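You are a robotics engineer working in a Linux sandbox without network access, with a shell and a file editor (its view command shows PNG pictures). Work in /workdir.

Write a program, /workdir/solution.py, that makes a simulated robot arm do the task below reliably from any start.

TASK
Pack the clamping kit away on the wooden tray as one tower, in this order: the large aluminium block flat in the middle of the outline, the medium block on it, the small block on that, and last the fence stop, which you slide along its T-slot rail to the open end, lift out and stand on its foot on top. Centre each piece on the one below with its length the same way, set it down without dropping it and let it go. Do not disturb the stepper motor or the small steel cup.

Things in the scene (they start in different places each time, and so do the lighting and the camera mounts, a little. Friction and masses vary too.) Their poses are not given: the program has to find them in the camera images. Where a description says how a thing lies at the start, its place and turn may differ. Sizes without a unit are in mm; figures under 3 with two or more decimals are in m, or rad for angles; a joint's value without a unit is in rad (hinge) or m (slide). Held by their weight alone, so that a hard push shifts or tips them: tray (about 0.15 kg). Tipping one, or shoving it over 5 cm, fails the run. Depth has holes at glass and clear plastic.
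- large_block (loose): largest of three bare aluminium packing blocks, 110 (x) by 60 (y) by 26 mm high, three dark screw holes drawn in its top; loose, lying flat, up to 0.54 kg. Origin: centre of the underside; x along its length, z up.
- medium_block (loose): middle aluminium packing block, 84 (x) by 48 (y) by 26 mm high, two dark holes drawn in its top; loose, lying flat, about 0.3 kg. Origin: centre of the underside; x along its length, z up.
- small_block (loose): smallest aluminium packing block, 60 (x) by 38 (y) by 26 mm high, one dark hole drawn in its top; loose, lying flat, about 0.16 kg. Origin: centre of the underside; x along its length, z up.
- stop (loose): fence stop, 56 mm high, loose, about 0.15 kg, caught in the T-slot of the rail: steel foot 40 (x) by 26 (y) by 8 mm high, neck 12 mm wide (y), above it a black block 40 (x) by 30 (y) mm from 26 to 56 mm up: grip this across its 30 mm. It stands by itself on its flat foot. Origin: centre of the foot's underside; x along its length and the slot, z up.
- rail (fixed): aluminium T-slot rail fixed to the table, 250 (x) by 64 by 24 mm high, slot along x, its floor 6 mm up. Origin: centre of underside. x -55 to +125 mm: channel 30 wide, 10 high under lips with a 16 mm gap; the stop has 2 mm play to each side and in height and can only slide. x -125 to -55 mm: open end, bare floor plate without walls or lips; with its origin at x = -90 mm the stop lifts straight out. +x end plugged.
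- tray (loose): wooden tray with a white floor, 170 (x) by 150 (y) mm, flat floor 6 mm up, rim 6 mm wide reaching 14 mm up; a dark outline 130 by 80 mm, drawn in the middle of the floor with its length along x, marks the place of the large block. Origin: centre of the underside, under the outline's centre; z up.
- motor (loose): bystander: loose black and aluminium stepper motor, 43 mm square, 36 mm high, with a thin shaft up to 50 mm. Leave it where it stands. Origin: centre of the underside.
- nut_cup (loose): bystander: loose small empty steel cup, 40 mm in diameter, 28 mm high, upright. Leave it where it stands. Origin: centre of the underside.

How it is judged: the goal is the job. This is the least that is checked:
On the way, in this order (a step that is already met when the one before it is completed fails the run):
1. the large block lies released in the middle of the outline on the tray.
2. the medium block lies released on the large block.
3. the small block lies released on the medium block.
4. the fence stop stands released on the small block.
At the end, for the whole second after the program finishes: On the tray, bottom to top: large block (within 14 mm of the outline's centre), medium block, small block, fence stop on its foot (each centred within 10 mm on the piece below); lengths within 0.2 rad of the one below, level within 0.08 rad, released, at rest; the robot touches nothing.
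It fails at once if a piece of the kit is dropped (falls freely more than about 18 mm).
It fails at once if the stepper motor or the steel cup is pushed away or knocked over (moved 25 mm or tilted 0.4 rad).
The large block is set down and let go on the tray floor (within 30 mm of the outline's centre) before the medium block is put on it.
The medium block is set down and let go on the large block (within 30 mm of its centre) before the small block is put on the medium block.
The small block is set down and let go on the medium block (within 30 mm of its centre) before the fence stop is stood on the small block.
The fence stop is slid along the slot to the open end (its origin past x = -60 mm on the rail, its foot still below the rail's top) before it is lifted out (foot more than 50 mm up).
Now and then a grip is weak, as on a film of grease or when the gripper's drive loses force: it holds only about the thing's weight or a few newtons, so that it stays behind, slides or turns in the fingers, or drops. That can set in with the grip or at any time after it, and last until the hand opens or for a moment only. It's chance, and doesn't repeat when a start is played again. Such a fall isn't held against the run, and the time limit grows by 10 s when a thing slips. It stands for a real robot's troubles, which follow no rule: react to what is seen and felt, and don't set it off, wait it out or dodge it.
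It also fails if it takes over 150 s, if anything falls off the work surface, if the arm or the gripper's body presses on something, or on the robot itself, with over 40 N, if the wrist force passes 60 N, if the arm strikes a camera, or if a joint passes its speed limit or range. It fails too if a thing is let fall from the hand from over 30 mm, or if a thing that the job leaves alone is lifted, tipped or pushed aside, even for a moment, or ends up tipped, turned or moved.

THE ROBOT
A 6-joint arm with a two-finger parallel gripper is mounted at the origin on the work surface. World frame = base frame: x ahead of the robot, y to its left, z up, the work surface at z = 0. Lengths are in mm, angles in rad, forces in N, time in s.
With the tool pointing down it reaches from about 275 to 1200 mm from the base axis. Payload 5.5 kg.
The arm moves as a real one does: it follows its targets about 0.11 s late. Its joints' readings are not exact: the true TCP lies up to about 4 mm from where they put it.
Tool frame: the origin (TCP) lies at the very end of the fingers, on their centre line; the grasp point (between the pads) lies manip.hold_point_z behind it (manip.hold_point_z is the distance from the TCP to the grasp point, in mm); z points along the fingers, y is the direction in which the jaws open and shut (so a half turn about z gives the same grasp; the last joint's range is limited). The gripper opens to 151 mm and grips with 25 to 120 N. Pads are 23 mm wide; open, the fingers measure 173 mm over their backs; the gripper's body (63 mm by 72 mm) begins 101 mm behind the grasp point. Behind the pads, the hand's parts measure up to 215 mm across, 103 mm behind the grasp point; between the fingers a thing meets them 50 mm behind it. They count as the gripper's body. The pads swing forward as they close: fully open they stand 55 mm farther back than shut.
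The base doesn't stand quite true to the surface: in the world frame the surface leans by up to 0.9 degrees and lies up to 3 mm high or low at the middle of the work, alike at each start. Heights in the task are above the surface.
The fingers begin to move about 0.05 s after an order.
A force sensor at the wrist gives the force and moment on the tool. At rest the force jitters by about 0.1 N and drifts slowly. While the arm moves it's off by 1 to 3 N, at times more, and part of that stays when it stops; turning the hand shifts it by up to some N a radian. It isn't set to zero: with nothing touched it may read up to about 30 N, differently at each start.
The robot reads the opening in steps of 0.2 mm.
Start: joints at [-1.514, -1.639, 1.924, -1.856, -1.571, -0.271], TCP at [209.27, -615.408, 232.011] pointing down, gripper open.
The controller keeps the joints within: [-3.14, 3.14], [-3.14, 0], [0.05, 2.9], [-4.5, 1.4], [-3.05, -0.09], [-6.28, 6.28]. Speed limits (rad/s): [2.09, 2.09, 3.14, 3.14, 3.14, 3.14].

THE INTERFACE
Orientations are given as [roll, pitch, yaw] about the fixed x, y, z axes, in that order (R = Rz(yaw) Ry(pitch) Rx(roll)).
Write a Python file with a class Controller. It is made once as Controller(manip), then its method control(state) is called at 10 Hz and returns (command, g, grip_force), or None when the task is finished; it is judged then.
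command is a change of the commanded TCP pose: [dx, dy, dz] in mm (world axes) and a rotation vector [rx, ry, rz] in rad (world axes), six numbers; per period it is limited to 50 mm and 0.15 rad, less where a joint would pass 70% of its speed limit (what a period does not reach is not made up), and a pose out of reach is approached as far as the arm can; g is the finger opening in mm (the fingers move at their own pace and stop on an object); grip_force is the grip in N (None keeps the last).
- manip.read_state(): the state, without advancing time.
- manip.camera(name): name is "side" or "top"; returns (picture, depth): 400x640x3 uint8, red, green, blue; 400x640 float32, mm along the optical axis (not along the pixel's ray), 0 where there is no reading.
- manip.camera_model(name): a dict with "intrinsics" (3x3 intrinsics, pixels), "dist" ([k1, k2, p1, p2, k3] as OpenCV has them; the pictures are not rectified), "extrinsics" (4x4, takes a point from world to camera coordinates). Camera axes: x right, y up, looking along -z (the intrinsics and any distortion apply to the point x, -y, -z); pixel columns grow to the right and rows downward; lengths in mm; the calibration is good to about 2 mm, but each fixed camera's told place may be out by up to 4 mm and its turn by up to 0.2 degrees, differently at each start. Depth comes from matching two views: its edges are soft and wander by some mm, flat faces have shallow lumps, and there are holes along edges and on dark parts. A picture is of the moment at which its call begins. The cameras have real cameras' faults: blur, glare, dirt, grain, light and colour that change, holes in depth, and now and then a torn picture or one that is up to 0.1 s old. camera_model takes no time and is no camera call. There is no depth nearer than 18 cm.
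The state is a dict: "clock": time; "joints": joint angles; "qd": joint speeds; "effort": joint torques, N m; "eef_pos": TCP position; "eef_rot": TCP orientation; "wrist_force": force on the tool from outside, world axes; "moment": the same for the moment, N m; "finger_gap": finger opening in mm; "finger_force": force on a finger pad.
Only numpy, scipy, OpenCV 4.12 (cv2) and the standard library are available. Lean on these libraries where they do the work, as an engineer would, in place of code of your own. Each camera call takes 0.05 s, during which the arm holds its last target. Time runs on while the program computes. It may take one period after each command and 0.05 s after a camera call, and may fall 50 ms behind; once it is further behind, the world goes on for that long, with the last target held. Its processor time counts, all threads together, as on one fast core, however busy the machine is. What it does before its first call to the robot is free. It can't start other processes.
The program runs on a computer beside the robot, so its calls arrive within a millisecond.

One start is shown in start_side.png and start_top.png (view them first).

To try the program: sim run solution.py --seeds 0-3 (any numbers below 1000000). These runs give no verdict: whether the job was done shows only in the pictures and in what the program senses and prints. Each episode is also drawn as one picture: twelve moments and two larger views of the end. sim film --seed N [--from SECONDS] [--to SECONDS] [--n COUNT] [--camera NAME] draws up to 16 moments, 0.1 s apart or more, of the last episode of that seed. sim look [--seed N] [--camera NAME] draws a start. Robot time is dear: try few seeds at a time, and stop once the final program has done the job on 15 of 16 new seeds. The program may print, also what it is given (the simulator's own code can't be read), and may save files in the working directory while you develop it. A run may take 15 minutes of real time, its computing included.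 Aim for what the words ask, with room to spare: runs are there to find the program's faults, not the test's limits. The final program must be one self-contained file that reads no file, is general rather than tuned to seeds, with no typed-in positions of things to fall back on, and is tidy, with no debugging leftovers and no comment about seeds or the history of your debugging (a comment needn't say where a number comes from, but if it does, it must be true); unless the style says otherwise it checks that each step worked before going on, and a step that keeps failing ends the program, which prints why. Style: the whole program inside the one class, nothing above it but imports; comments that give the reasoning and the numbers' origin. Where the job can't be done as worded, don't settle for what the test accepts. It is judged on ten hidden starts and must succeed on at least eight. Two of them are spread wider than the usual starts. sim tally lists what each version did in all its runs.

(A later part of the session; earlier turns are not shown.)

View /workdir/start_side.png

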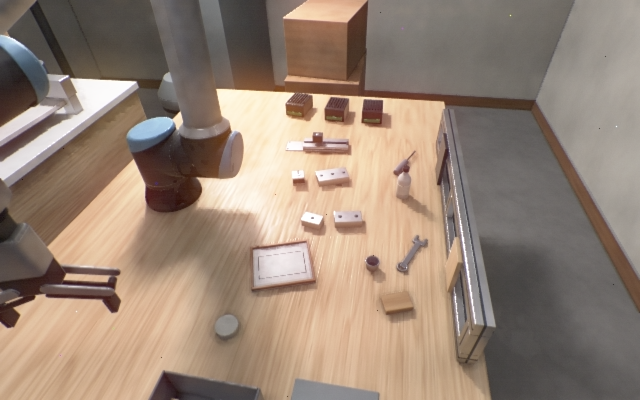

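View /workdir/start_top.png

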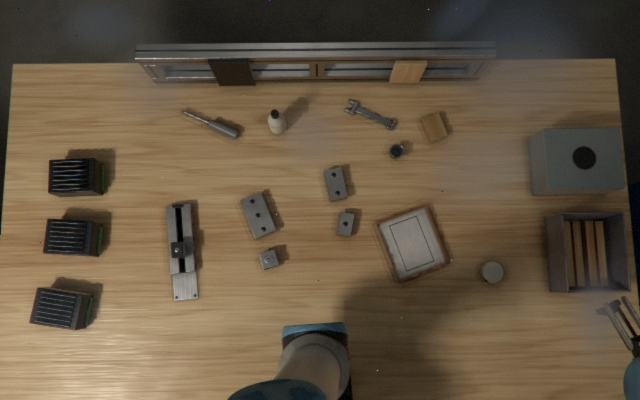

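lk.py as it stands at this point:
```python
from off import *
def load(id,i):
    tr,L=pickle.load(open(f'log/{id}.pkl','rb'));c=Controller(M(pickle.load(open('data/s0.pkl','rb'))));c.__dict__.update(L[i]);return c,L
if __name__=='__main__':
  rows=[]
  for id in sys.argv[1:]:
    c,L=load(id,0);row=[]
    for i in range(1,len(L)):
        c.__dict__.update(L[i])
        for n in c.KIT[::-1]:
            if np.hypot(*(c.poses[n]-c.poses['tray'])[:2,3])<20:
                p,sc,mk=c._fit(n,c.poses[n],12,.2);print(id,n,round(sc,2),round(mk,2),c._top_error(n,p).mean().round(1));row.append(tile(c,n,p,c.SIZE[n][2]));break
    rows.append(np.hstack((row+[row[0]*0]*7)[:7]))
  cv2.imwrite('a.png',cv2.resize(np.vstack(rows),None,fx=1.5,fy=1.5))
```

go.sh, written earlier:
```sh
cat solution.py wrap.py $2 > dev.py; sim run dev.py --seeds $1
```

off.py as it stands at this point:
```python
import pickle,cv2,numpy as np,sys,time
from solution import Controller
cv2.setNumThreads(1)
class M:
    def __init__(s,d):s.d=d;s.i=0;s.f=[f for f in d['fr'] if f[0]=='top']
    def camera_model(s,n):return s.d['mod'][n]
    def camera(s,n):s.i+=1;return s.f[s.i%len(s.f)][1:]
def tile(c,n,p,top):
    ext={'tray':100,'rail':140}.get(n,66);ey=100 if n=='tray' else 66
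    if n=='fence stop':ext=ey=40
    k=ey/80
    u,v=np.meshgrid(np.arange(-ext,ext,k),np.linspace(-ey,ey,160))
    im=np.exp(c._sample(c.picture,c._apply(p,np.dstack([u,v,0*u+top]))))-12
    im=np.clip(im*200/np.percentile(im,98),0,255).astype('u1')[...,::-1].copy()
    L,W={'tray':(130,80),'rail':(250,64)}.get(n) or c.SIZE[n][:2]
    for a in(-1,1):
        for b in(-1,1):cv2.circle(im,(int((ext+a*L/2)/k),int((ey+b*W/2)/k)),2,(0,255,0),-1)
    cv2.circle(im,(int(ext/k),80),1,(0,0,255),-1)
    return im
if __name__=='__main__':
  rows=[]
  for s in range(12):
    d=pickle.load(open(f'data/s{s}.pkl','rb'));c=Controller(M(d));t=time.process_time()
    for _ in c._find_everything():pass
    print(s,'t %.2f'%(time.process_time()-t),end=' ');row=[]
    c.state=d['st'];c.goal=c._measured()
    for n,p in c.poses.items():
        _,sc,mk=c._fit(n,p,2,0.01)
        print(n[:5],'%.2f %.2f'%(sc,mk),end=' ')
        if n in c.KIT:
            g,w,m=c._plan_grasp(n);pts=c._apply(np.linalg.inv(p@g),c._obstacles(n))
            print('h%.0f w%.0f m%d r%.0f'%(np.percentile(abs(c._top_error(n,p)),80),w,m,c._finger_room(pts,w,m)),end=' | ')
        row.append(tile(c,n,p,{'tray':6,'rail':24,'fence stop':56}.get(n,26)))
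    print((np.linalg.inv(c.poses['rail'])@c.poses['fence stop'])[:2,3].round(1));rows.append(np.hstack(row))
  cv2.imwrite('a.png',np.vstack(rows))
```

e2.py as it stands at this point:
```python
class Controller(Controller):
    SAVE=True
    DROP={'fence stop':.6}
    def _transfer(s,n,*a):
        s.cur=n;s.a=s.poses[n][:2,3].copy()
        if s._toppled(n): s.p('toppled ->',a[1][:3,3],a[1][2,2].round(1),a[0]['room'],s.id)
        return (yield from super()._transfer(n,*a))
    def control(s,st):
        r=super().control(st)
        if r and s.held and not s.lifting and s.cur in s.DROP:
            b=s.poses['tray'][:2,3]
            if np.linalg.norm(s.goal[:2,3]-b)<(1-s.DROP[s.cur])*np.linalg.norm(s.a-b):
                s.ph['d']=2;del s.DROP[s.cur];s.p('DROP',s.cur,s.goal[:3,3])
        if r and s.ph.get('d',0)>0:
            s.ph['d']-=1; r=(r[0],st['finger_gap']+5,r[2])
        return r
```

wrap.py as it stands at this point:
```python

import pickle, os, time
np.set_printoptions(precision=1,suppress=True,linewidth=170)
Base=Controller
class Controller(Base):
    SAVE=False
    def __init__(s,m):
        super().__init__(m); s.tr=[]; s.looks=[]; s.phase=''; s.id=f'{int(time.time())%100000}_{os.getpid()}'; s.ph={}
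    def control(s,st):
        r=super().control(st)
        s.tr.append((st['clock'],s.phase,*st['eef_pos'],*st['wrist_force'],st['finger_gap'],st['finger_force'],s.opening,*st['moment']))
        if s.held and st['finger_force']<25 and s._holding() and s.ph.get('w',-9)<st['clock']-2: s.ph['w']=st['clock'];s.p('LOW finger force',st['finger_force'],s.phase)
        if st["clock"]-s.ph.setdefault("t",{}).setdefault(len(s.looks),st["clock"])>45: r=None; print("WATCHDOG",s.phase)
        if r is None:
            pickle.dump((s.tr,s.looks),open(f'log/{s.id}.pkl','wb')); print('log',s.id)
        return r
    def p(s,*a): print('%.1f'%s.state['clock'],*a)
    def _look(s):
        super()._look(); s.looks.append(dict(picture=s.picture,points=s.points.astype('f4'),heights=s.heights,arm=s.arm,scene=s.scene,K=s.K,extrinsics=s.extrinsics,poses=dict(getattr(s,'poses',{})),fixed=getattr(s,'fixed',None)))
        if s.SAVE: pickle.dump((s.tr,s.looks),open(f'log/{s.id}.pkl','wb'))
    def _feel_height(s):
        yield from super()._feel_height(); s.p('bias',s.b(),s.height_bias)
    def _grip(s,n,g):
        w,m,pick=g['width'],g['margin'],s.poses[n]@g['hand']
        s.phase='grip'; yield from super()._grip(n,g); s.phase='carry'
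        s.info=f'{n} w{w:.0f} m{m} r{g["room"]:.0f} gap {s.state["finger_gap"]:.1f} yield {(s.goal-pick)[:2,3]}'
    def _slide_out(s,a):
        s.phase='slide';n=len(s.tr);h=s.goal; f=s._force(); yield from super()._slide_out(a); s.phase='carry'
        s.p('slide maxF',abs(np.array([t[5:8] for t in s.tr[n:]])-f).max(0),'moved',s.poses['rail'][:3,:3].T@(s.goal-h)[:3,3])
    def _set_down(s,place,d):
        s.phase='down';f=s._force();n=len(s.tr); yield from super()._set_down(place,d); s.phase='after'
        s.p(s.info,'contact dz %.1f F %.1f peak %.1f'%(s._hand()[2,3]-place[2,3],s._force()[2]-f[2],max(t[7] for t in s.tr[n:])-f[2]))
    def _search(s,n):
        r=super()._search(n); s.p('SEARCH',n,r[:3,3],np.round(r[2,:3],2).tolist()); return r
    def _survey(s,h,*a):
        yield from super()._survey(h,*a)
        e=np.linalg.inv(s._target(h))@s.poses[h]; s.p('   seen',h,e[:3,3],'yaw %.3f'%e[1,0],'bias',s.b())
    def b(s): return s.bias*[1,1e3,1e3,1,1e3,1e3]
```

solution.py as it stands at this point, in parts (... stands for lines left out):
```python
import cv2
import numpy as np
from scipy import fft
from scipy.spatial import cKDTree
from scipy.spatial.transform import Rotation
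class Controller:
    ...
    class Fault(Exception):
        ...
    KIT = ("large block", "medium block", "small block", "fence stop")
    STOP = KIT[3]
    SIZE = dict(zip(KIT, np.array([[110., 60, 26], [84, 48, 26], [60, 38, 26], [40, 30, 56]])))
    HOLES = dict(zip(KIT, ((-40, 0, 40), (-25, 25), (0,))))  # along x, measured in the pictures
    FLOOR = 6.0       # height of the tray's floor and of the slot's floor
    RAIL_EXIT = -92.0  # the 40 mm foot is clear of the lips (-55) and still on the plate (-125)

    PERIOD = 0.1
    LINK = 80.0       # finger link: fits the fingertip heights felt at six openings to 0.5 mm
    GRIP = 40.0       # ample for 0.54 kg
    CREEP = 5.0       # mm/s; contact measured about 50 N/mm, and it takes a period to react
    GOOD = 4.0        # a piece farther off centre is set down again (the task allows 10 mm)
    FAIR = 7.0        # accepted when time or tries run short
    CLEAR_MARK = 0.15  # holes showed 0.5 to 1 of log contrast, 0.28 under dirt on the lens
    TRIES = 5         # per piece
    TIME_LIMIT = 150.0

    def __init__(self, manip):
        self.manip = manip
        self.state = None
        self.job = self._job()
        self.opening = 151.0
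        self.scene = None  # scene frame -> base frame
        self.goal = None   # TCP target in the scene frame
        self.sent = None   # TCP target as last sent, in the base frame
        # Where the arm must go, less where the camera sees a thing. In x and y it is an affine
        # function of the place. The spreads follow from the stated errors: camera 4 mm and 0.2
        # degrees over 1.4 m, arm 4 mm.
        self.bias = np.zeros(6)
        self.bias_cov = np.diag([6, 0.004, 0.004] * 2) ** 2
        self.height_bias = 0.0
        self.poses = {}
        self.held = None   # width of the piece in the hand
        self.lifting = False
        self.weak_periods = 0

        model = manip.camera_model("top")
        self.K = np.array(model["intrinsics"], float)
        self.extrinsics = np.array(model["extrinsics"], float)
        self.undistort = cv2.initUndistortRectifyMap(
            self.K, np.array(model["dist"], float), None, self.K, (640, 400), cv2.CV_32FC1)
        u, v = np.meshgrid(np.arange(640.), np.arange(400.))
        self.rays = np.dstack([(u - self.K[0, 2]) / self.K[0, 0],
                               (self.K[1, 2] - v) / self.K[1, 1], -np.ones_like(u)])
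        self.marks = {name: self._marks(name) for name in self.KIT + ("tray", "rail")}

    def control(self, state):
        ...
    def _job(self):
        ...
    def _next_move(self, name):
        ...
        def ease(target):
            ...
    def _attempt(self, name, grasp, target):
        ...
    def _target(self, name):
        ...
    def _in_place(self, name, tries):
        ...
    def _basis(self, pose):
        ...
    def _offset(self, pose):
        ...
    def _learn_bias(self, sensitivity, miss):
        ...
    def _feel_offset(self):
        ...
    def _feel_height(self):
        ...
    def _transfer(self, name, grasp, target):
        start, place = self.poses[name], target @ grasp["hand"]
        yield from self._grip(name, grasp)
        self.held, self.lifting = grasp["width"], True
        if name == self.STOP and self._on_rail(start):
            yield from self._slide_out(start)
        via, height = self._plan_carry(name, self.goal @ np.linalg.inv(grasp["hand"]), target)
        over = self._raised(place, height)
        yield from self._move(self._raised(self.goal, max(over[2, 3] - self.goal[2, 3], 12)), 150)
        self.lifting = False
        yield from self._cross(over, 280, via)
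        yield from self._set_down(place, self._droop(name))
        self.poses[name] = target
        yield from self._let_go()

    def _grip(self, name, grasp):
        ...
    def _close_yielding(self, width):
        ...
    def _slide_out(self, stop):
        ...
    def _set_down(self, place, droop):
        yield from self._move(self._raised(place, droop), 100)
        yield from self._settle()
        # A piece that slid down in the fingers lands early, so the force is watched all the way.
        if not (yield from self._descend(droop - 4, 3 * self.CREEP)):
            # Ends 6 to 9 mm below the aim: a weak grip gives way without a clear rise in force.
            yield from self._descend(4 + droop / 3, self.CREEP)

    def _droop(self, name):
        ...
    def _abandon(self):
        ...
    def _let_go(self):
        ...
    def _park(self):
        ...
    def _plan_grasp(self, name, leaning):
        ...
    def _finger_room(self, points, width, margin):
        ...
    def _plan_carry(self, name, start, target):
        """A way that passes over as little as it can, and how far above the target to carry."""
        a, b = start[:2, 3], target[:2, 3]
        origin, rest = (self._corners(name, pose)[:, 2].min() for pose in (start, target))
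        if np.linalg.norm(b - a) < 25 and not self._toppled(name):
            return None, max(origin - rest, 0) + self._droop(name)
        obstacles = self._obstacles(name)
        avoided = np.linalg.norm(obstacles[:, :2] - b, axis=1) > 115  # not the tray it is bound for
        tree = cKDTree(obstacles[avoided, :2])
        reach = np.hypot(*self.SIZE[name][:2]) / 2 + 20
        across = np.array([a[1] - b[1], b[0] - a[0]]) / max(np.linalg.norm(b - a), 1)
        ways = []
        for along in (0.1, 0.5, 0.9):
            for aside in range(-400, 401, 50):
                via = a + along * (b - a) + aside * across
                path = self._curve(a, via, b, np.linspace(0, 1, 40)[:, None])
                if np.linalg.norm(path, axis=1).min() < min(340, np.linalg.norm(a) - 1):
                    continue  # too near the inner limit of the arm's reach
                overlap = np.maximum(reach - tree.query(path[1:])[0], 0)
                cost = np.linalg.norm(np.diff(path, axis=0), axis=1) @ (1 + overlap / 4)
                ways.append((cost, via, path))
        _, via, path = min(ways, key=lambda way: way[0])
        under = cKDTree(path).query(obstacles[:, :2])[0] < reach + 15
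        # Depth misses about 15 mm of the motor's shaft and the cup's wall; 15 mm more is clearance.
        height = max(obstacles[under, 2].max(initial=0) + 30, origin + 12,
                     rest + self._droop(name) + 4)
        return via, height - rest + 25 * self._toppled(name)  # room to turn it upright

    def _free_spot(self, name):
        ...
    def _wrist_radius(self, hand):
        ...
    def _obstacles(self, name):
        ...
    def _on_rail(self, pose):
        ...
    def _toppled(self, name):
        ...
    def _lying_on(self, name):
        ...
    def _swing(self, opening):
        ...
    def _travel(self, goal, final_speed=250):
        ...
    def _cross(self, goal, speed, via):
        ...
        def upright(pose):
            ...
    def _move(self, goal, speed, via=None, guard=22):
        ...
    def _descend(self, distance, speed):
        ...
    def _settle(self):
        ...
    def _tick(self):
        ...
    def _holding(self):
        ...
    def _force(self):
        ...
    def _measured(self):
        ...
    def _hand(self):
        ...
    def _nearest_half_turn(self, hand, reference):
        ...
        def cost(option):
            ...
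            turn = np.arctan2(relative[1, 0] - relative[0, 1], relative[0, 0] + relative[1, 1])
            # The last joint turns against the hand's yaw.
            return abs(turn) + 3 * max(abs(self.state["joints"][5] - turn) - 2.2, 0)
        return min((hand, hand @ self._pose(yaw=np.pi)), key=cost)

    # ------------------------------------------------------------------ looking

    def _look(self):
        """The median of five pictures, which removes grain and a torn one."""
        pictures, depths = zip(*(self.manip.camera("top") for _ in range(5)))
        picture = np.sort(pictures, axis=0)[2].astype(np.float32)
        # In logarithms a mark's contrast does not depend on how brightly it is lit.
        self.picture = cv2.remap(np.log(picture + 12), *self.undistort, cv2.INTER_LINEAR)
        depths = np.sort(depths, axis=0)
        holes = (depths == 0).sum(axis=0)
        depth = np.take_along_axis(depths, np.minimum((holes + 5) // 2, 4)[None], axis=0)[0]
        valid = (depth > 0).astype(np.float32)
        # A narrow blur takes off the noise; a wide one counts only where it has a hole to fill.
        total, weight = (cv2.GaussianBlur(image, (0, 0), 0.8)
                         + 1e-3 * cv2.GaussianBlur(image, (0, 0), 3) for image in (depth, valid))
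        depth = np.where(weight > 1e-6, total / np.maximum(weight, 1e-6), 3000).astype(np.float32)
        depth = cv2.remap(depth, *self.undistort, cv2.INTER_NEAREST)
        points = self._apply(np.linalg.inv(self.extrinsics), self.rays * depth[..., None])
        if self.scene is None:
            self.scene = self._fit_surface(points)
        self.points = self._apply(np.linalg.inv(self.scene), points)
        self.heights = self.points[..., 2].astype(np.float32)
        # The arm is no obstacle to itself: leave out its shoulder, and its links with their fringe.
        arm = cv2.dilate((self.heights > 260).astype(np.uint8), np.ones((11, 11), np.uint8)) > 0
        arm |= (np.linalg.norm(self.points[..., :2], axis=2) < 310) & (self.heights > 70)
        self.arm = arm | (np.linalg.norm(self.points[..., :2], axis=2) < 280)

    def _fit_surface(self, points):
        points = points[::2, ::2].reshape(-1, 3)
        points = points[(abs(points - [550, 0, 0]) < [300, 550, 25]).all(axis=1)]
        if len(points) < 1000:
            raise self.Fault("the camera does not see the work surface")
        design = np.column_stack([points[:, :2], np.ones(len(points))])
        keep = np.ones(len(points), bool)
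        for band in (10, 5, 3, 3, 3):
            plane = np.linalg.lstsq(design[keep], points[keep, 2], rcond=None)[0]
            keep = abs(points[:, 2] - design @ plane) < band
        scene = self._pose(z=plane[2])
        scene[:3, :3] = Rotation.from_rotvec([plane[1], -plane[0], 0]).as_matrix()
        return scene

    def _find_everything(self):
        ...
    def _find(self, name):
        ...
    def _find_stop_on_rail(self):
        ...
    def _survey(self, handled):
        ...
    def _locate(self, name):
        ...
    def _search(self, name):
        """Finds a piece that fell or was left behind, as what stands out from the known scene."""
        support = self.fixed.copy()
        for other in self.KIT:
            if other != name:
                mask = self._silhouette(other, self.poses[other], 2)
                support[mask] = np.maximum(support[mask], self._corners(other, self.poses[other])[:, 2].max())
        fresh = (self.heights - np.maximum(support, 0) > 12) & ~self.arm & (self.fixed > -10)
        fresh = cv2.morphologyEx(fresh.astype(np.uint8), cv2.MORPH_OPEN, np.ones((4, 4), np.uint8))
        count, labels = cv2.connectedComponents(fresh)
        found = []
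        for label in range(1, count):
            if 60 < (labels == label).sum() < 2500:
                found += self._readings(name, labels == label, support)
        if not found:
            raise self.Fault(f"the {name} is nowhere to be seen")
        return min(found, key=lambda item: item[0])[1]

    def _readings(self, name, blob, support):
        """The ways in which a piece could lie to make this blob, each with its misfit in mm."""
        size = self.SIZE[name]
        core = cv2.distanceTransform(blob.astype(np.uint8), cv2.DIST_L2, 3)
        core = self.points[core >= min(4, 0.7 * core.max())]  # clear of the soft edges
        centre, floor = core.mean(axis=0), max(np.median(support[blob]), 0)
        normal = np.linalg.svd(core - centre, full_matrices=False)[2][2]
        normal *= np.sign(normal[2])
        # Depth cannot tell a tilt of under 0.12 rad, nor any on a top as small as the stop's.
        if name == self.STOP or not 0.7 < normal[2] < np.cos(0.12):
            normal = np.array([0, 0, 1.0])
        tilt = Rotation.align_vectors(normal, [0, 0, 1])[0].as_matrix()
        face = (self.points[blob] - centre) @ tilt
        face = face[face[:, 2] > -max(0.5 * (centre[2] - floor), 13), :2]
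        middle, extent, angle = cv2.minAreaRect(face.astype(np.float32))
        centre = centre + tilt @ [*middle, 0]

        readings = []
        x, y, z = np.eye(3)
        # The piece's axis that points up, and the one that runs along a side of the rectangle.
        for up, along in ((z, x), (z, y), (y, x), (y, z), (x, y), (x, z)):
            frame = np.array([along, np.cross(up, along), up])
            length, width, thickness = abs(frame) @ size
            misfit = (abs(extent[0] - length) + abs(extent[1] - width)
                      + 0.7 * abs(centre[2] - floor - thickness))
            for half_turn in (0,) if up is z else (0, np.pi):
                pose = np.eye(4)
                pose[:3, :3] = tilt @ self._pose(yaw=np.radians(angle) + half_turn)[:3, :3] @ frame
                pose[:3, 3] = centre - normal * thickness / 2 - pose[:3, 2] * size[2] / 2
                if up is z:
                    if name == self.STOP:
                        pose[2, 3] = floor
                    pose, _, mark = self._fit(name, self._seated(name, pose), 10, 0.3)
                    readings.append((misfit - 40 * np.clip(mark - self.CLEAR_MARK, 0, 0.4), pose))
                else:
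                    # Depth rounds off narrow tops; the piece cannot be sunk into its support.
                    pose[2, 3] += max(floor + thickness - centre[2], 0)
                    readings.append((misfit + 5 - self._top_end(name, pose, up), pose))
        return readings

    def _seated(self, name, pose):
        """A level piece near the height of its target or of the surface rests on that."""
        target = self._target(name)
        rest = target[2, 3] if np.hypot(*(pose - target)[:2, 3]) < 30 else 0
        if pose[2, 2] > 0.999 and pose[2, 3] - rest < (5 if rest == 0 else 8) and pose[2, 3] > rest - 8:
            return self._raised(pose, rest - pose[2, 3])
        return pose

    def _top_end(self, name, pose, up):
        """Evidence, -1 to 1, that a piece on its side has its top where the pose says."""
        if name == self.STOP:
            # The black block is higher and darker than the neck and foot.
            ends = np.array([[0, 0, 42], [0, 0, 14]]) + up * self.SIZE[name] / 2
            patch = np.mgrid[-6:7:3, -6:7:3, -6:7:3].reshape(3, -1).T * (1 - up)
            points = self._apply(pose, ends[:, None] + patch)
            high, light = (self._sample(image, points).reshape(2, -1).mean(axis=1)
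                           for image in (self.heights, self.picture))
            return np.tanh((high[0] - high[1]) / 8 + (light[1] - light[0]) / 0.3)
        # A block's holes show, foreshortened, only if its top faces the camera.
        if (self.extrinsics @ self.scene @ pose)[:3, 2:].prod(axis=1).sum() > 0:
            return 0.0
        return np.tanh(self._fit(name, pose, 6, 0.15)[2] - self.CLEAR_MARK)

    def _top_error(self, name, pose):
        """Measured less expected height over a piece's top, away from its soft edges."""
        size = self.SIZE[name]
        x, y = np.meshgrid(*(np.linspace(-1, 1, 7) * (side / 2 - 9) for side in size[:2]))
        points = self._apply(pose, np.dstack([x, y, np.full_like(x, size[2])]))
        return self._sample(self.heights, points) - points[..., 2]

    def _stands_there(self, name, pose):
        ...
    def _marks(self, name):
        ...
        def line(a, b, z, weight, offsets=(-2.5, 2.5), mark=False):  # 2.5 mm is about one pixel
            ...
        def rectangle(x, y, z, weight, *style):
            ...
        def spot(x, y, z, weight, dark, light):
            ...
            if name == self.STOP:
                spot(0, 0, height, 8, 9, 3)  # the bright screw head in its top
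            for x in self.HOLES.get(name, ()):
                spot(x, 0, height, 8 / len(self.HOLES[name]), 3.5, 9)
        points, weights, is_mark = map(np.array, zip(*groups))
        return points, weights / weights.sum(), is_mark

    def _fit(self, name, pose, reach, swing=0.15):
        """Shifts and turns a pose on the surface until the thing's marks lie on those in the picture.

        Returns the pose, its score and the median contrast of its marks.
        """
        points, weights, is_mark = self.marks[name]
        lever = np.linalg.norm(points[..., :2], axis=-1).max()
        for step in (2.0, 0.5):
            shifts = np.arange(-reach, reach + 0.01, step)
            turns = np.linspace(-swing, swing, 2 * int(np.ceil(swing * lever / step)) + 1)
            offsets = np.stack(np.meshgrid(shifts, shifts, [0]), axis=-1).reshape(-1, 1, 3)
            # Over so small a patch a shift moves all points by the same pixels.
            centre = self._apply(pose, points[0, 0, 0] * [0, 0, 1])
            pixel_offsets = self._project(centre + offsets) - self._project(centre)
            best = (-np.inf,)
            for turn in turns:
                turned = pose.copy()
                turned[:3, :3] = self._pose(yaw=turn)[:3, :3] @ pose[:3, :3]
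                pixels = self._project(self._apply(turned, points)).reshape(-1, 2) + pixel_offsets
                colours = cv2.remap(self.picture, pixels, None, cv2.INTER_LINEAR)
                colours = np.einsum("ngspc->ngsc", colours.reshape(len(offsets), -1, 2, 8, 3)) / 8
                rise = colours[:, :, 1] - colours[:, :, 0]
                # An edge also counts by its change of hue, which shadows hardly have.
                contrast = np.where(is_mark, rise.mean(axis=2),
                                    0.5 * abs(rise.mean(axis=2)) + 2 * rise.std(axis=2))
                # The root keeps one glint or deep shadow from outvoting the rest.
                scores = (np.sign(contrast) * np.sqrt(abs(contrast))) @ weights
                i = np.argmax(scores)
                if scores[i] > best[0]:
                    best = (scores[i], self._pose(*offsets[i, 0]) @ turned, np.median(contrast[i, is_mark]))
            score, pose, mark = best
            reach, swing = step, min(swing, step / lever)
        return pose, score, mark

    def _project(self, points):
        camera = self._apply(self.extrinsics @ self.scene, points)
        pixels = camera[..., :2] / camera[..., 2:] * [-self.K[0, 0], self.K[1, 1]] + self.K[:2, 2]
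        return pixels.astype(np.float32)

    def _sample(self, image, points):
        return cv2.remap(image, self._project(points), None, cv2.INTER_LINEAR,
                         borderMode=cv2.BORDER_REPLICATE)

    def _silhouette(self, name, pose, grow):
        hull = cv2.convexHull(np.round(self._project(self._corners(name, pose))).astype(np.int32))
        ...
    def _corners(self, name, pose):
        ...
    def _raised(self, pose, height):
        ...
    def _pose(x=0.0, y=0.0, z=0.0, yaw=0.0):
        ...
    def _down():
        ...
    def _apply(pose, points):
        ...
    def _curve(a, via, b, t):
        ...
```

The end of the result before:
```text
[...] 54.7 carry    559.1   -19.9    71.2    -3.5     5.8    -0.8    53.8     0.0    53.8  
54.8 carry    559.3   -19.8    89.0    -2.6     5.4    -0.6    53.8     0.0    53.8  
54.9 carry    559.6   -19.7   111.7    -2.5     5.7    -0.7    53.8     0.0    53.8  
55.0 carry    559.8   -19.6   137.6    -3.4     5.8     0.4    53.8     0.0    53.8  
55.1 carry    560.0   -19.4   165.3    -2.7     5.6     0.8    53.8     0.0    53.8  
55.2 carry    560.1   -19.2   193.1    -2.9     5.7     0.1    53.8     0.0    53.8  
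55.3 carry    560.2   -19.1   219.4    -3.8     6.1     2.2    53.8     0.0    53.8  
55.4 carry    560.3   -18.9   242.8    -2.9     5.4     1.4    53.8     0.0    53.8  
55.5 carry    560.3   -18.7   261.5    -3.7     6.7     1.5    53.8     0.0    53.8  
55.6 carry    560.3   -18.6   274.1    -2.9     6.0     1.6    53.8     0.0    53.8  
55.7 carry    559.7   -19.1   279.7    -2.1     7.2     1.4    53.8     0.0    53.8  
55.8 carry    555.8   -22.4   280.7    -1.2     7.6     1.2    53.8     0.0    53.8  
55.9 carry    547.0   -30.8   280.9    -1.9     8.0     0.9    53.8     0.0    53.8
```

```bash
cd /workdir; python3 - <<'E'
s=open('solution.py').read()
def rep(a,b,n=1):
    global s
    assert s.count(a)>=1,a
    s=s.replace(a,b)
def between(a,b,new):
    global s
    i=s.index(a);j=s.index(b,i);s=s[:i]+new+s[j:]
between("        # The arm is no obstacle","    def _fit_surface",'''        # The arm is no obstacle to itself: leave out its links with their fringe (the clutter on the
        # bench is under 170 mm high), its shoulder and its hand.
        self.arm = cv2.dilate((self.heights > 220).astype(np.uint8), np.ones((11, 11), np.uint8)) > 0
        from_base, from_hand = (np.linalg.norm(self.points[..., :2] - centre, axis=2)
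                                for centre in (0, self.state["eef_pos"][:2]))
        self.arm |= (from_base < 280) | ((self.heights > 70) & ((from_base < 320) | (from_hand < 170)))

''')
rep("GOOD = 4.0 ","GOOD = 5.0 ")
between("        avoided = np.linalg","        reach = np.hypot",'''        # A fall onto the rail or another piece can be made good; one onto a bystander cannot.
        harmless = np.linalg.norm(obstacles[:, :2] - b, axis=1) < 125  # the tray it is bound for
        for other in self.KIT + ("rail",):
            half = (125, 32) if other == "rail" else self.SIZE[other][:2] / 2
            local = self._apply(np.linalg.inv(self.poses[other]), obstacles)
            harmless |= (abs(local[:, :2]) < np.add(half, 12)).all(axis=1)
        everything = cKDTree(obstacles[np.linalg.norm(obstacles[:, :2] - b, axis=1) > 125, :2])
        bystanders = cKDTree(obstacles[~harmless, :2])
''')
rep('''                overlap = np.maximum(reach - tree.query(path[1:])[0], 0)
                cost = np.linalg.norm(np.diff(path, axis=0), axis=1) @ (1 + overlap / 4)
''','''                overlap = sum(weight * np.maximum(reach - tree.query(path[1:])[0], 0)
                              for weight, tree in ((0.05, everything), (0.4, bystanders)))
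                cost = np.linalg.norm(np.diff(path, axis=0), axis=1) @ (1 + overlap)
''')
rep('''        if (self.extrinsics @ self.scene @ pose)[:3, 2:].prod(axis=1).sum() > 0:
''','''        seen = self.extrinsics @ self.scene @ pose
        if seen[:3, 2] @ seen[:3, 3] > 0:
''')
open('solution.py','w').write(s)
E
sed -i "s/c=Controller(M(d));t=/c=Controller(M(d));c.state=d['st'];t=/" off.py
python3 - <<'E'
from off import *
import matplotlib
E
python3 - <<'E'
from off import *
for s in range(12):
    d=pickle.load(open(f'data/s{s}.pkl','rb'));c=Controller(M(d));c.state=d['st'];list(c._find_everything())
    m=c._silhouette(c.STOP,c.poses[c.STOP],0);D=np.array([f[2] for f in d['fr'] if f[0]=='top'])[:,m]
    print(s,(D==0).mean().round(2),(D==0).all(0).mean().round(2),c._top_error(c.STOP,c.poses[c.STOP]).mean().round(1),c.heights[~c.arm].max().round(),end=' ')
    for n in c.KIT:
        v,h=c._plan_carry(n,c.poses[n],c.poses['tray']@c._pose(z=6+26*c.KIT.index(n)));print(round(h),end=' ')
    print()
E
cat > e3.py <<'E'
class Controller(Controller):
    SAVE=True
    DROP={'medium block':35,'fence stop':25}
    side='small block'
    def _next_move(s,n):
        if n==s.side:
            s.side=None;p=s.poses[n];R=np.eye(4);R[:3,:3]=[[1,0,0],[0,0,-1],[0,1,0]];R[2,3]=s.SIZE[n][1]/2
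            s.poses[n]=p@R;t=s._free_spot(n);s.poses[n]=t;g=s._plan_grasp(n,True);s.poses[n]=p
            for q in (p,p@s._pose(yaw=np.pi)):
                if s._wrist_radius(q@g['hand'])>=s._wrist_radius(s.poses[n]@g['hand']): s.poses[n]=q
            s.p('laying',t[:3,3],t[:3,2]);return n,g,t
        return super()._next_move(n)
    def _search(s,n):
        r=super()._search(n);s.p('   top dir',r[:3,2]);return r
    def _transfer(s,n,*a):
        s.cur=n
        if s._toppled(n): s.p('toppled ->',a[1][:3,3],a[1][2,2].round(1),a[0]['room'],s.id)
        return (yield from super()._transfer(n,*a))
    def control(s,st):
        r=super().control(st)
        if r and s.held and not s.lifting and s.cur in s.DROP:
            if np.linalg.norm(s.goal[:2,3]-s.poses['tray'][:2,3])<s.DROP[s.cur]:
                s.ph['d']=2;del s.DROP[s.cur];s.p('DROP',s.cur,s.goal[:3,3])
        if r and s.ph.get('d',0)>0:
            s.ph['d']-=1; r=(r[0],st['finger_gap']+5,r[2])
        return r
E
sh go.sh 8-9 e3.py
```

```text
0 0.04 0.0 -2.1 166.0 38 26 22 31 
1 0.03 0.0 -4.3 164.0 41 30 22 31 
2 0.15 0.0 -3.7 164.0 56 26 22 31 
3 0.06 0.0 -4.2 163.0 112 23 22 31 
4 0.03 0.0 -2.6 165.0 49 22 22 31 
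5 0.03 0.0 -3.4 163.0 88 35 22 31 
6 0.13 0.0 -1.8 163.0 62 22 22 31 
7 0.09 0.0 -3.5 165.0 58 26 22 31 
8 0.02 0.0 -1.0 164.0 38 26 22 31 
9 0.11 0.0 -5.2 165.0 52 22 22 31 
10 0.05 0.0 2.4 165.0 50 22 22 31 
11 0.07 0.0 -6.9 165.0 54 22 22 31 
seed 8: stopped at 90.39 s: the force at the wrist passed 60 N (90.39 s, 1.39 s of it while the program computed)
  peaks (forces smoothed over 0.04 s; joint_speed as a share of its limit): {'wrist_N': 60.75, 'joint_speed': 0.7}
  printed:
    18.0 bias [-0.5  0.  -0.1 -1.9  0.1 -0.3] 3.0081457967992904
    20.3 LOW finger force 24.27454322576523 carry
    large block: it slipped out of the fingers; looking again
    23.6    seen large block [ 187.8 -193.3   -6. ] yaw -0.554 bias [-0.5  0.  -0.1 -1.9  0.1 -0.3]
    32.4 large block w60 m13 r13 gap 58.6 yield [0. 0.] contact dz 0.4 F 5.9 peak 10.0
    36.3    seen large block [-0.2  1.5  0. ] yaw 0.000 bias [-0.5  0.  -0.1 -1.9  0.1 -0.3]
    43.3 LOW finger force 22.251718640327454 carry
    44.1 DROP medium block [ 625.1 -298.6   70. ]
    medium block: it slipped out of the fingers; looking again
    47.0 SEARCH medium block [ 648.4 -296.6   30. ] [0.0, 0.0, 1.0]
    47.0    top dir [0. 0. 1.]
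    47.5    seen medium block [-50.1 -14.7  -2. ] yaw 0.120 bias [-0.7 -0.4  0.6 -1.2  0.6 -1.9]
    55.4 medium block w48 m13 r13 gap 46.6 yield [0. 0.] contact dz -1.6 F 4.3 peak 8.0
    59.1    seen medium block [ 1.  -0.4  0. ] yaw 0.000 bias [-0.7 -0.4  0.6 -1.2  0.6 -1.9]
    59.1 laying [650.  -0.  19.] [-0.1  1.   0. ]
    70.9 small block w60 m13 r13 gap 58.8 yield [0. 0.] contact dz 3.7 F 4.0 peak 8.4
    75.8 SEARCH small block [659.1   4.4  11. ] [0.07, 0.29, 0.96]
    75.8    top dir [ 0.1 -0.3  1. ]
    76.3    seen small block [ 31.  314.7 -47. ] yaw 0.512 bias [-0.7 -0.9  0.3 -1.3  0.6 -1.7]
    small block: the hand met something on its way; looking again
    84.9 SEARCH small block [650.7  10.9   9.6] [0.1, 0.59, 0.81]
    84.9    top dir [-0.2 -0.6  0.8]
    85.5    seen small block [ 22.  320.3 -48.4] yaw -0.109 bias [-0.7 -0.9  0.3 -1.3  0.6 -1.7]
seed 9: stopped at 74.80 s: the force at the wrist passed 60 N (74.8 s, 1.37 s of it while the program computed)
  peaks (forces smoothed over 0.04 s; joint_speed as a share of its limit): {'wrist_N': 60.5, 'joint_speed': 0.59}
  printed:
    16.1 bias [-7.7  0.1  0.8 -1.8  0.   0.2] 8.193810745372716
    23.4 large block w60 m13 r13 gap 58.6 yield [0. 0.] contact dz 0.8 F 4.7 peak 6.7
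    27.0    seen large block [-0.9  3.5  0. ] yaw 0.000 bias [-7.7  0.1  0.8 -1.8  0.   0.2]
    31.7 LOW finger force 14.345969259738922 carry
    medium block: the grip lost its force; looking again
    36.3    seen medium block [ 157.8 -183.3  -32. ] yaw 0.980 bias [-7.  -0.2  2.6 -3.4  0.7 -3.4]
    42.9 DROP medium block [465.  199.4  69.3]
    43.0 LOW finger force 0.0 carry
    medium block: it slipped out of the fingers; looking again
    45.4 SEARCH medium block [481.5 167.8  22.7] [0.01, 0.62, 0.78]
    45.4    top dir [ 0.2 -0.6  0.8]
    45.9    seen medium block [ 24.8 -60.4  -9.3] yaw 0.038 bias [-7.  -0.2  2.6 -3.4  0.7 -3.4]
    53.2 large block w110 m11 r9 gap 109.0 yield [0. 0.] contact dz 0.6 F 4.8 peak 12.3
    56.3 SEARCH medium block [479.4 166.9  22.9] [-0.04, 0.67, 0.74]
    56.3    top dir [ 0.3 -0.6  0.7]
    56.8    seen large block [0. 0. 0.] yaw 0.000 bias [-7.  -0.2  2.6 -3.4  0.7 -3.4]
    61.8 LOW finger force 18.022554516792297 carry
    medium block: the grip lost its force; looking again
    66.5 SEARCH medium block [478.4 165.7  22.6] [-0.03, 0.65, 0.76]
    66.5    top dir [ 0.2 -0.6  0.8]
    67.1    seen medium block [ 20.5 -55.8  -9.4] yaw 0.003 bias [-7.  -0.2  2.6 -3.4  0.7 -3.4]
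seed 8 drawn, picture: /workdir/pics/film_31_8.png
seed 9 drawn, picture: /workdir/pics/film_31_9.png
2 run
Traceback (most recent call last):
  File "<stdin>", line 2, in <module>
ModuleNotFoundError: No module named 'matplotlib'
```

```bash
cd /workdir; ls -t log | head -2; cat > lk2.py <<'E'
from lk import *
rows=[]
for id,xy,idx in eval(sys.argv[1]):
    row=[];r2=[]
    for i in idx:
        c,L=load(id,i);u,v=np.meshgrid(np.arange(-100,100,.6),np.arange(-100,100,.6))
        g=np.dstack([xy[0]-v,xy[1]-u,0*u+30])
        im=np.exp(c._sample(c.picture,g))-12;row.append(np.clip(im*220/np.percentile(im,98),0,255).astype('u1')[...,::-1])
        r2.append(cv2.applyColorMap(np.clip(c._sample(c.heights,g)*3.5+20,0,255).astype('u1'),cv2.COLORMAP_TURBO))
    rows.append(np.hstack(row+r2))
cv2.imwrite('a.png',np.vstack(rows))
E
set -- $(ls log | tail -2 | sed 's/.pkl//'); echo $1 $2; python3 lk2.py "[('$1',(650,0),(-2,-1)),('$2',(470,185),(-3,-1))]"; sim film --seed 9 --from 68 --to 74.8 --n 9 --camera side
```

View /workdir/a.png

View /workdir/pics/film_31_9.png

```text
19311_10776.pkl
19312_10774.pkl
19311_10776 19312_10774
picture: /workdir/pics/part_2_9.png
```

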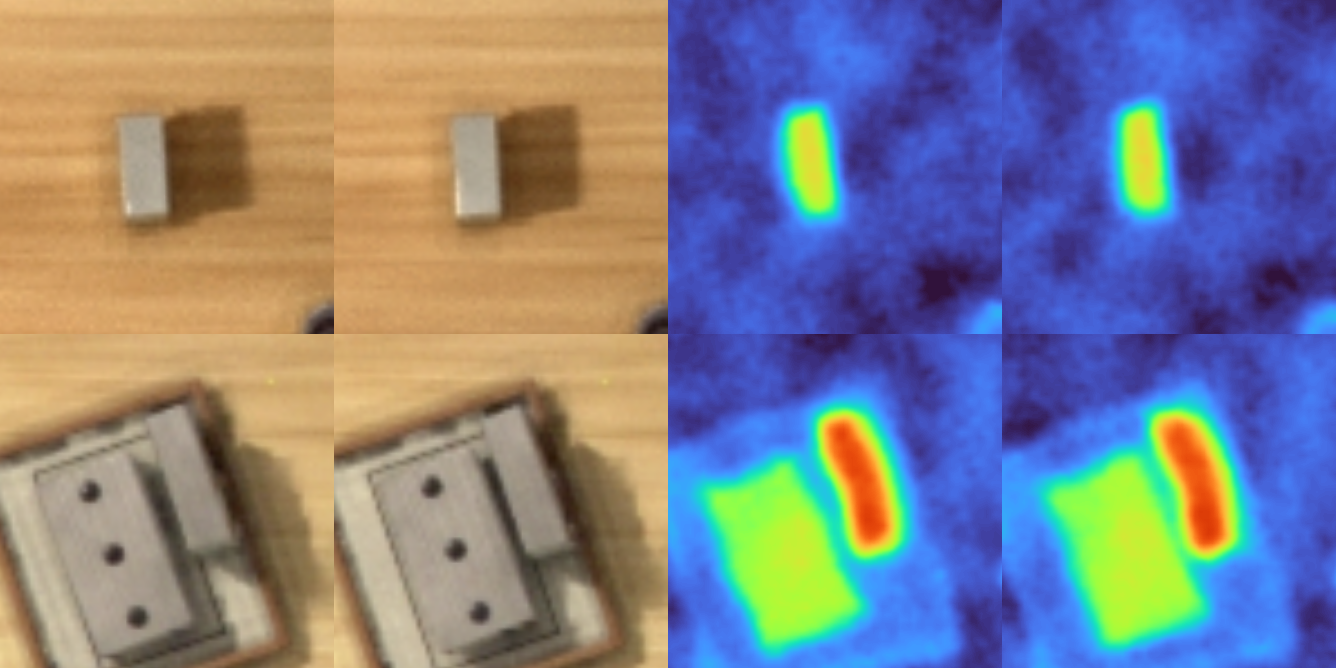

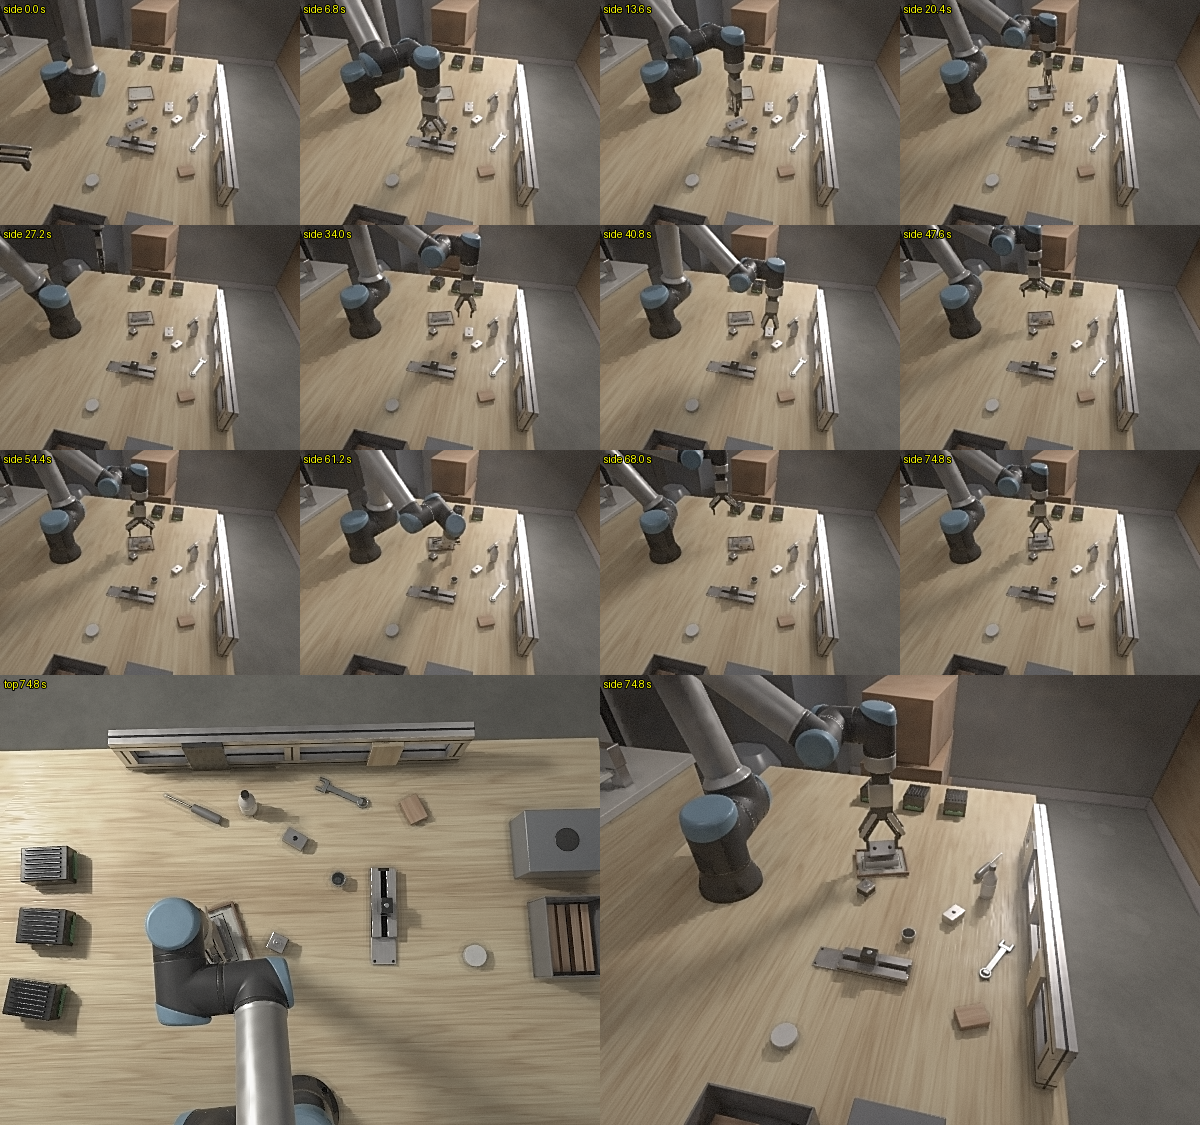

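```bash
cd /workdir; python3 - <<'E'
s=open('solution.py').read()
def rep(a,b,n=1):
    global s
    assert s.count(a)>=1,a
    s=s.replace(a,b)
def between(a,b,new):
    global s
    i=s.index(a);j=s.index(b,i);s=s[:i]+new+s[j:]
rep("(from_base < 320)","(from_base < 360)")
between('        model = manip.camera_model("top")',"        self.marks =",'''        self.cameras = {name: manip.camera_model(name) for name in ("top", "side")}
        self.pictures = {}
        K = self.cameras["top"]["intrinsics"]
        u, v = np.meshgrid(np.arange(640.), np.arange(400.))
        self.rays = np.dstack([(u - K[0, 2]) / K[0, 0], (K[1, 2] - v) / K[1, 1], -np.ones_like(u)])
''')
between("    def _look(self)","        depths = np.sort",'''    def _capture(self, camera):
        """Keeps the median of five pictures, free of grain and of a torn one; returns the depths."""
        pictures, depths = zip(*(self.manip.camera(camera) for _ in range(5)))
        picture = np.sort(pictures, axis=0)[2].astype(np.float32)
        # In logarithms a mark's contrast hardly depends on how brightly it is lit; the 12 keeps
        # the grain of black parts from counting.
        self.pictures[camera] = self._undistort(np.log(picture + 12), camera, cv2.INTER_LINEAR)
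        return depths

    def _undistort(self, image, camera, interpolation):
        K, dist = self.cameras[camera]["intrinsics"], self.cameras[camera]["dist"]
        maps = cv2.initUndistortRectifyMap(K, dist, None, K, (640, 400), cv2.CV_32FC1)
        return cv2.remap(image, *maps, interpolation)

    def _look(self):
        depths = self._capture("top")
''')
rep("        depths = self._capture(\"top\")\n        depths = np.sort(depths, axis=0)\n","        depths = np.sort(self._capture(\"top\"), axis=0)\n        # The median of the readings that there are: holes are zero and sort first.\n")
rep("cv2.remap(depth, *self.undistort, cv2.INTER_NEAREST)",'self._undistort(depth, "top", cv2.INTER_NEAREST)')
rep("np.linalg.inv(self.extrinsics)",'np.linalg.inv(self.cameras["top"]["extrinsics"])')
rep("(self.heights, self.picture))",'(self.heights, self.pictures["top"]))')
between("    def _fit(self","    def _sample",'''    def _fit(self, name, pose, reach, swing=0.15, camera="top"):
        """Shifts and turns a pose on the surface until the thing's marks lie on the picture's.

        Returns the pose, its score and the contrast of its marks.
        """
        points, weights, is_mark = self.marks[name]
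        lever = np.linalg.norm(points[..., :2], axis=-1).max()
        for step in (2.0, 0.5):
            shifts = np.arange(-reach, reach + 0.01, step)
            turns = np.linspace(-swing, swing, 2 * int(np.ceil(swing * lever / step)) + 1)
            offsets = np.stack(np.meshgrid(shifts, shifts, [0]), axis=-1).reshape(-1, 1, 3)
            # Over so small a patch a shift moves all points by the same pixels.
            centre = self._apply(pose, points[0, 0, 0] * [0, 0, 1])
            moved = self._project(centre + offsets, camera) - self._project(centre, camera)
            best = (-np.inf,)
            for turn in turns:
                turned = pose.copy()
                turned[:3, :3] = self._pose(yaw=turn)[:3, :3] @ pose[:3, :3]
                pixels = self._project(self._apply(turned, points), camera).reshape(-1, 2) + moved
                colours = cv2.remap(self.pictures[camera], pixels, None, cv2.INTER_LINEAR)
                colours = colours.reshape(len(offsets), -1, 2, 8, 3)
                pairs = colours[:, :, 1] - colours[:, :, 0]
                rise = np.einsum("ngpc->ngc", pairs) / 8
                # An edge also counts by its change of hue, which shadows hardly have.
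                contrast = np.where(is_mark, rise.mean(axis=2),
                                    0.5 * abs(rise.mean(axis=2)) + 2 * rise.std(axis=2))
                # The root keeps one glint or deep shadow from outvoting the rest.
                scores = (np.sign(contrast) * np.sqrt(abs(contrast))) @ weights
                i = np.argmax(scores)
                if scores[i] > best[0]:
                    best = scores[i], self._pose(*offsets[i, 0]) @ turned, pairs[i, is_mark]
            score, pose, pairs = best
            reach, swing = step, min(swing, step / lever)
        # A real hole contrasts all the way round, which the edge of a shadow does not.
        contrasts = np.percentile(pairs.mean(axis=2), 15 if name in self.KIT else 50, axis=1)
        return pose, score, np.median(contrasts)

    def _project(self, points, camera="top"):
        K, extrinsics = self.cameras[camera]["intrinsics"], self.cameras[camera]["extrinsics"]
        seen = self._apply(extrinsics @ self.scene, points)
        pixels = seen[..., :2] / seen[..., 2:] * [-K[0, 0], K[1, 1]] + K[:2, 2]
        return pixels.astype(np.float32)

''')
between("        # A block's holes show, foresh","    def _top_error",'''        # A block's holes tell, if its top faces a camera by more than a grazing angle.
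        evidence = 0.0
        for camera, model in self.cameras.items():
            seen = model["extrinsics"] @ self.scene @ pose
            facing = -seen[:3, 2] @ seen[:3, 3] / np.linalg.norm(seen[:3, 3])
            if facing > 0.2:
                evidence += facing * np.tanh(10 * (self._fit(name, pose, 10, 0.15, camera)[2] - 0.08))
        return evidence

''')
between("    def _readings","    def _seated",'''    def _readings(self, name, blob, support):
        """The ways in which a piece could lie to make this blob, each with its misfit in mm."""
        size, (x, y, z) = self.SIZE[name], np.eye(3)
        depth_in = cv2.distanceTransform(blob.astype(np.uint8), cv2.DIST_L2, 3)
        core = self.points[depth_in >= min(4, 0.7 * depth_in.max())]  # clear of the soft edges
        top, floor = core.mean(axis=0), max(np.median(support[blob]), 0)
        slope = np.linalg.svd(core - top, full_matrices=False)[2][2]
        slope *= np.sign(slope[2])
        # Each case: the normal of the upper face, the piece's axis along it, and the axis along
        # a side of the blob. Depth tells a tilt only of a block's broad face, and above 0.12 rad.
        cases = [(z, up, along) for up, along in ((z, x), (z, y), (y, x), (y, z), (x, y), (x, z))]
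        if name != self.STOP and 0.7 < slope[2] < np.cos(0.12):
            cases = [(slope, z, x), (slope, z, y)] + cases[2:]

        readings = []
        for normal, up, along in cases:
            tilt = Rotation.align_vectors(normal, z)[0].as_matrix()
            face = (self.points[blob] - top) @ tilt
            face = face[face[:, 2] > -max(0.4 * (top[2] - floor), 12), :2]
            middle, extent, angle = cv2.minAreaRect(face.astype(np.float32))
            frame = np.array([along, np.cross(up, along), up])
            length, width, thickness = abs(frame) @ size
            misfit = (abs(extent[0] - length) + abs(extent[1] - width)
                      + 0.7 * abs(top[2] - floor - thickness))
            if misfit > 70:
                continue
            for half_turn in (0,) if up is z else (0, np.pi):
                pose = np.eye(4)
                pose[:3, :3] = tilt @ self._pose(yaw=np.radians(angle) + half_turn)[:3, :3] @ frame
                pose[:3, 3] = top + tilt @ [*middle, -thickness / 2] - pose[:3, 2] * size[2] / 2
                if up is z:
                    if name == self.STOP:
                        pose[2, 3] = floor
                    pose, _, mark = self._fit(name, self._seated(name, pose), 10, 0.3)
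                    readings.append((misfit + (-20 if mark > self.CLEAR_MARK else 10), pose))
                else:
                    # Depth rounds off narrow tops; the piece cannot be sunk into its support.
                    pose[2, 3] += max(floor + thickness - top[2], 0)
                    readings.append((misfit - self._top_end(name, pose, up), pose))
        return readings

''')
rep("        support = self.fixed.copy()\n","        self._capture(\"side\")\n        support = self.fixed.copy()\n")
rep("yield from self._set_down(place, self._droop(name))","# A piece that lay askew may hang askew: feel for its landing from the carrying height.\n        yield from self._set_down(place, self._droop(name) if start[2, 2] > 0.999 else height)")
rep('''            # Ends 6 to 9 mm below the aim: a weak grip gives way without a clear rise in force.
            yield from self._descend(4 + droop / 3, self.CREEP)''','''            # Ends 7 mm below the aim: a weak grip gives way without a clear rise in force.
            yield from self._descend(11, self.CREEP)''')
open('solution.py','w').write(s)
E
sed -i 's/c\.picture,/c.pictures["top"],/' off.py lk2.py; sed -i 's/picture=s.picture,/pictures=dict(s.pictures),cameras=s.cameras,/; s/,K=s.K,extrinsics=s.extrinsics//' wrap.py
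python3 off.py | cut -c1-210
cat > t2.py <<'E'
from lk import *
np.set_printoptions(precision=2,suppress=True)
def go(id,i,n):
    c,L=load(id,i)
    if 'picture' in L[i]:
        c.pictures={'top':c.picture};c.cameras={'top':dict(intrinsics=c.K,extrinsics=c.extrinsics)}
    c._capture=lambda x:0
    R=[];o=c._readings
    def rd(*a):
        r=o(*a);R.extend(r);return r
    c._readings=rd
    t=time.time();p=c._search(n);print(id,i,n,p[:3,3],p[2,:3],p[:3,2],'%.2fs'%(time.time()-t),[(round(m,1),int(np.argmax(abs(q[2,:3])))) for m,q in sorted(R,key=lambda r:r[0])[:4]])
for a in [('19311_10776',-1,'small block'),('19311_10776',-2,'small block'),('19311_10776',3,'medium block'),('19312_10774',-1,'medium block'),('19312_10774',-2,'medium block'),('18956_3433',4,'fence stop'),('18956_3433',5,'fence stop'),('18956_3433',6,'fence stop'),('18956_3434',5,'fence stop'),('18957_3436',5,'fence stop'),('18957_3436',4,'small block'),('18957_3436',3,'medium block'),('18957_3436',1,'large block'),('18956_3434',3,'small block')]: go(*a)
E
python3 t2.py | sed 's/np.float..//g'
```

```text
0 t 1.21 rail 0.76 1.09 tray 0.51 0.19 large 0.80 0.82 
19311_10776 -1 small block [655.84  28.78  20.2 ] [0. 1. 0.] [ 0.03 -1.    0.  ] 0.05s [((6.6), 1), ((6.6), 1), ((24.0), 2), ((42.4), 0)]
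19311_10776 -2 small block [653.27  27.36  20.14] [0. 1. 0.] [ 0.03 -1.    0.  ] 0.05s [((4.2), 1), ((4.2), 1), ((30.9), 2), ((39.4), 0)]
19311_10776 3 medium block [ 648.43 -296.34   30.01] [0. 0. 1.] [0. 0. 1.] 0.05s [((-17.1), 2), ((37.4), 1), ((37.6), 1)]
19312_10774 -1 medium block [478.89 165.93  22.66] [-0.03  0.65  0.76] [ 0.24 -0.61  0.76] 0.03s [((-4.2), 2), ((9.9), 1), ((9.9), 1)]
19312_10774 -2 medium block [477.92 179.22  30.5 ] [0. 1. 0.] [ 0.35 -0.94  0.  ] 0.03s [((5.8), 1), ((5.8), 1), ((27.5), 2), ((66.4), 0)]
18956_3433 4 fence stop [575.78  78.86  15.35] [0. 1. 0.] [0.33 0.94 0.  ] 0.05s [((5.5), 1), ((7.3), 1), ((22.6), 0), ((24.2), 0)]
18956_3433 5 fence stop [499.97  45.62  15.  ] [0. 1. 0.] [ 0.96 -0.27  0.  ] 0.05s [((11.6), 1), ((13.5), 1), ((25.9), 0), ((27.8), 0)]
18956_3433 6 fence stop [648.31 195.82  84.  ] [0. 0. 1.] [0. 0. 1.] 0.05s [((-12.9), 2), ((2.0), 2), ((24.2), 0), ((26.2), 0)]
18956_3434 5 fence stop [ 407.95 -199.76   15.  ] [0. 1. 0.] [-0.23 -0.97  0.  ] 0.05s [((7.8), 1), ((9.8), 1), ((20.8), 0), ((22.7), 0)]
18957_3436 5 fence stop [559.2  113.89  15.  ] [0. 1. 0.] [0.03 1.   0.  ] 0.05s [((8.2), 1), ((10.2), 1), ((23.3), 0), ((25.3), 0)]
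18957_3436 4 small block [565.84 342.7   58.9 ] [0.04 0.14 0.99] [ 0.01 -0.14  0.99] 0.09s [((-15.9), 2), ((16.8), 1), ((16.9), 1), ((28.1), 2)]
18957_3436 3 medium block [567.3 339.2  32. ] [0. 0. 1.] [0. 0. 1.] 0.05s [((-12.8), 2), ((44.4), 1), ((44.6), 1)]
18957_3436 1 large block [565.9  341.12   6.  ] [0. 0. 1.] [0. 0. 1.] 0.05s [((-8.5), 2), ((69.1), 1), ((69.3), 1)]
18956_3434 3 small block [558.27 -14.11  -2.17] [-0.14  0.08  0.99] [ 0.02 -0.16  0.99] 0.07s [((-14.2), 2), ((19.6), 1), ((19.6), 1), ((29.8), 2)]
Traceback (most recent call last):
  File "/workdir/off.py", line 31, in <module>
    g,w,m=c._plan_grasp(n);pts=c._apply(np.linalg.inv(p@g),c._obstacles(n))
          ~~~~~~~~~~~~~^^^
TypeError: Controller._plan_grasp() missing 1 required positional argument: 'leaning'
```

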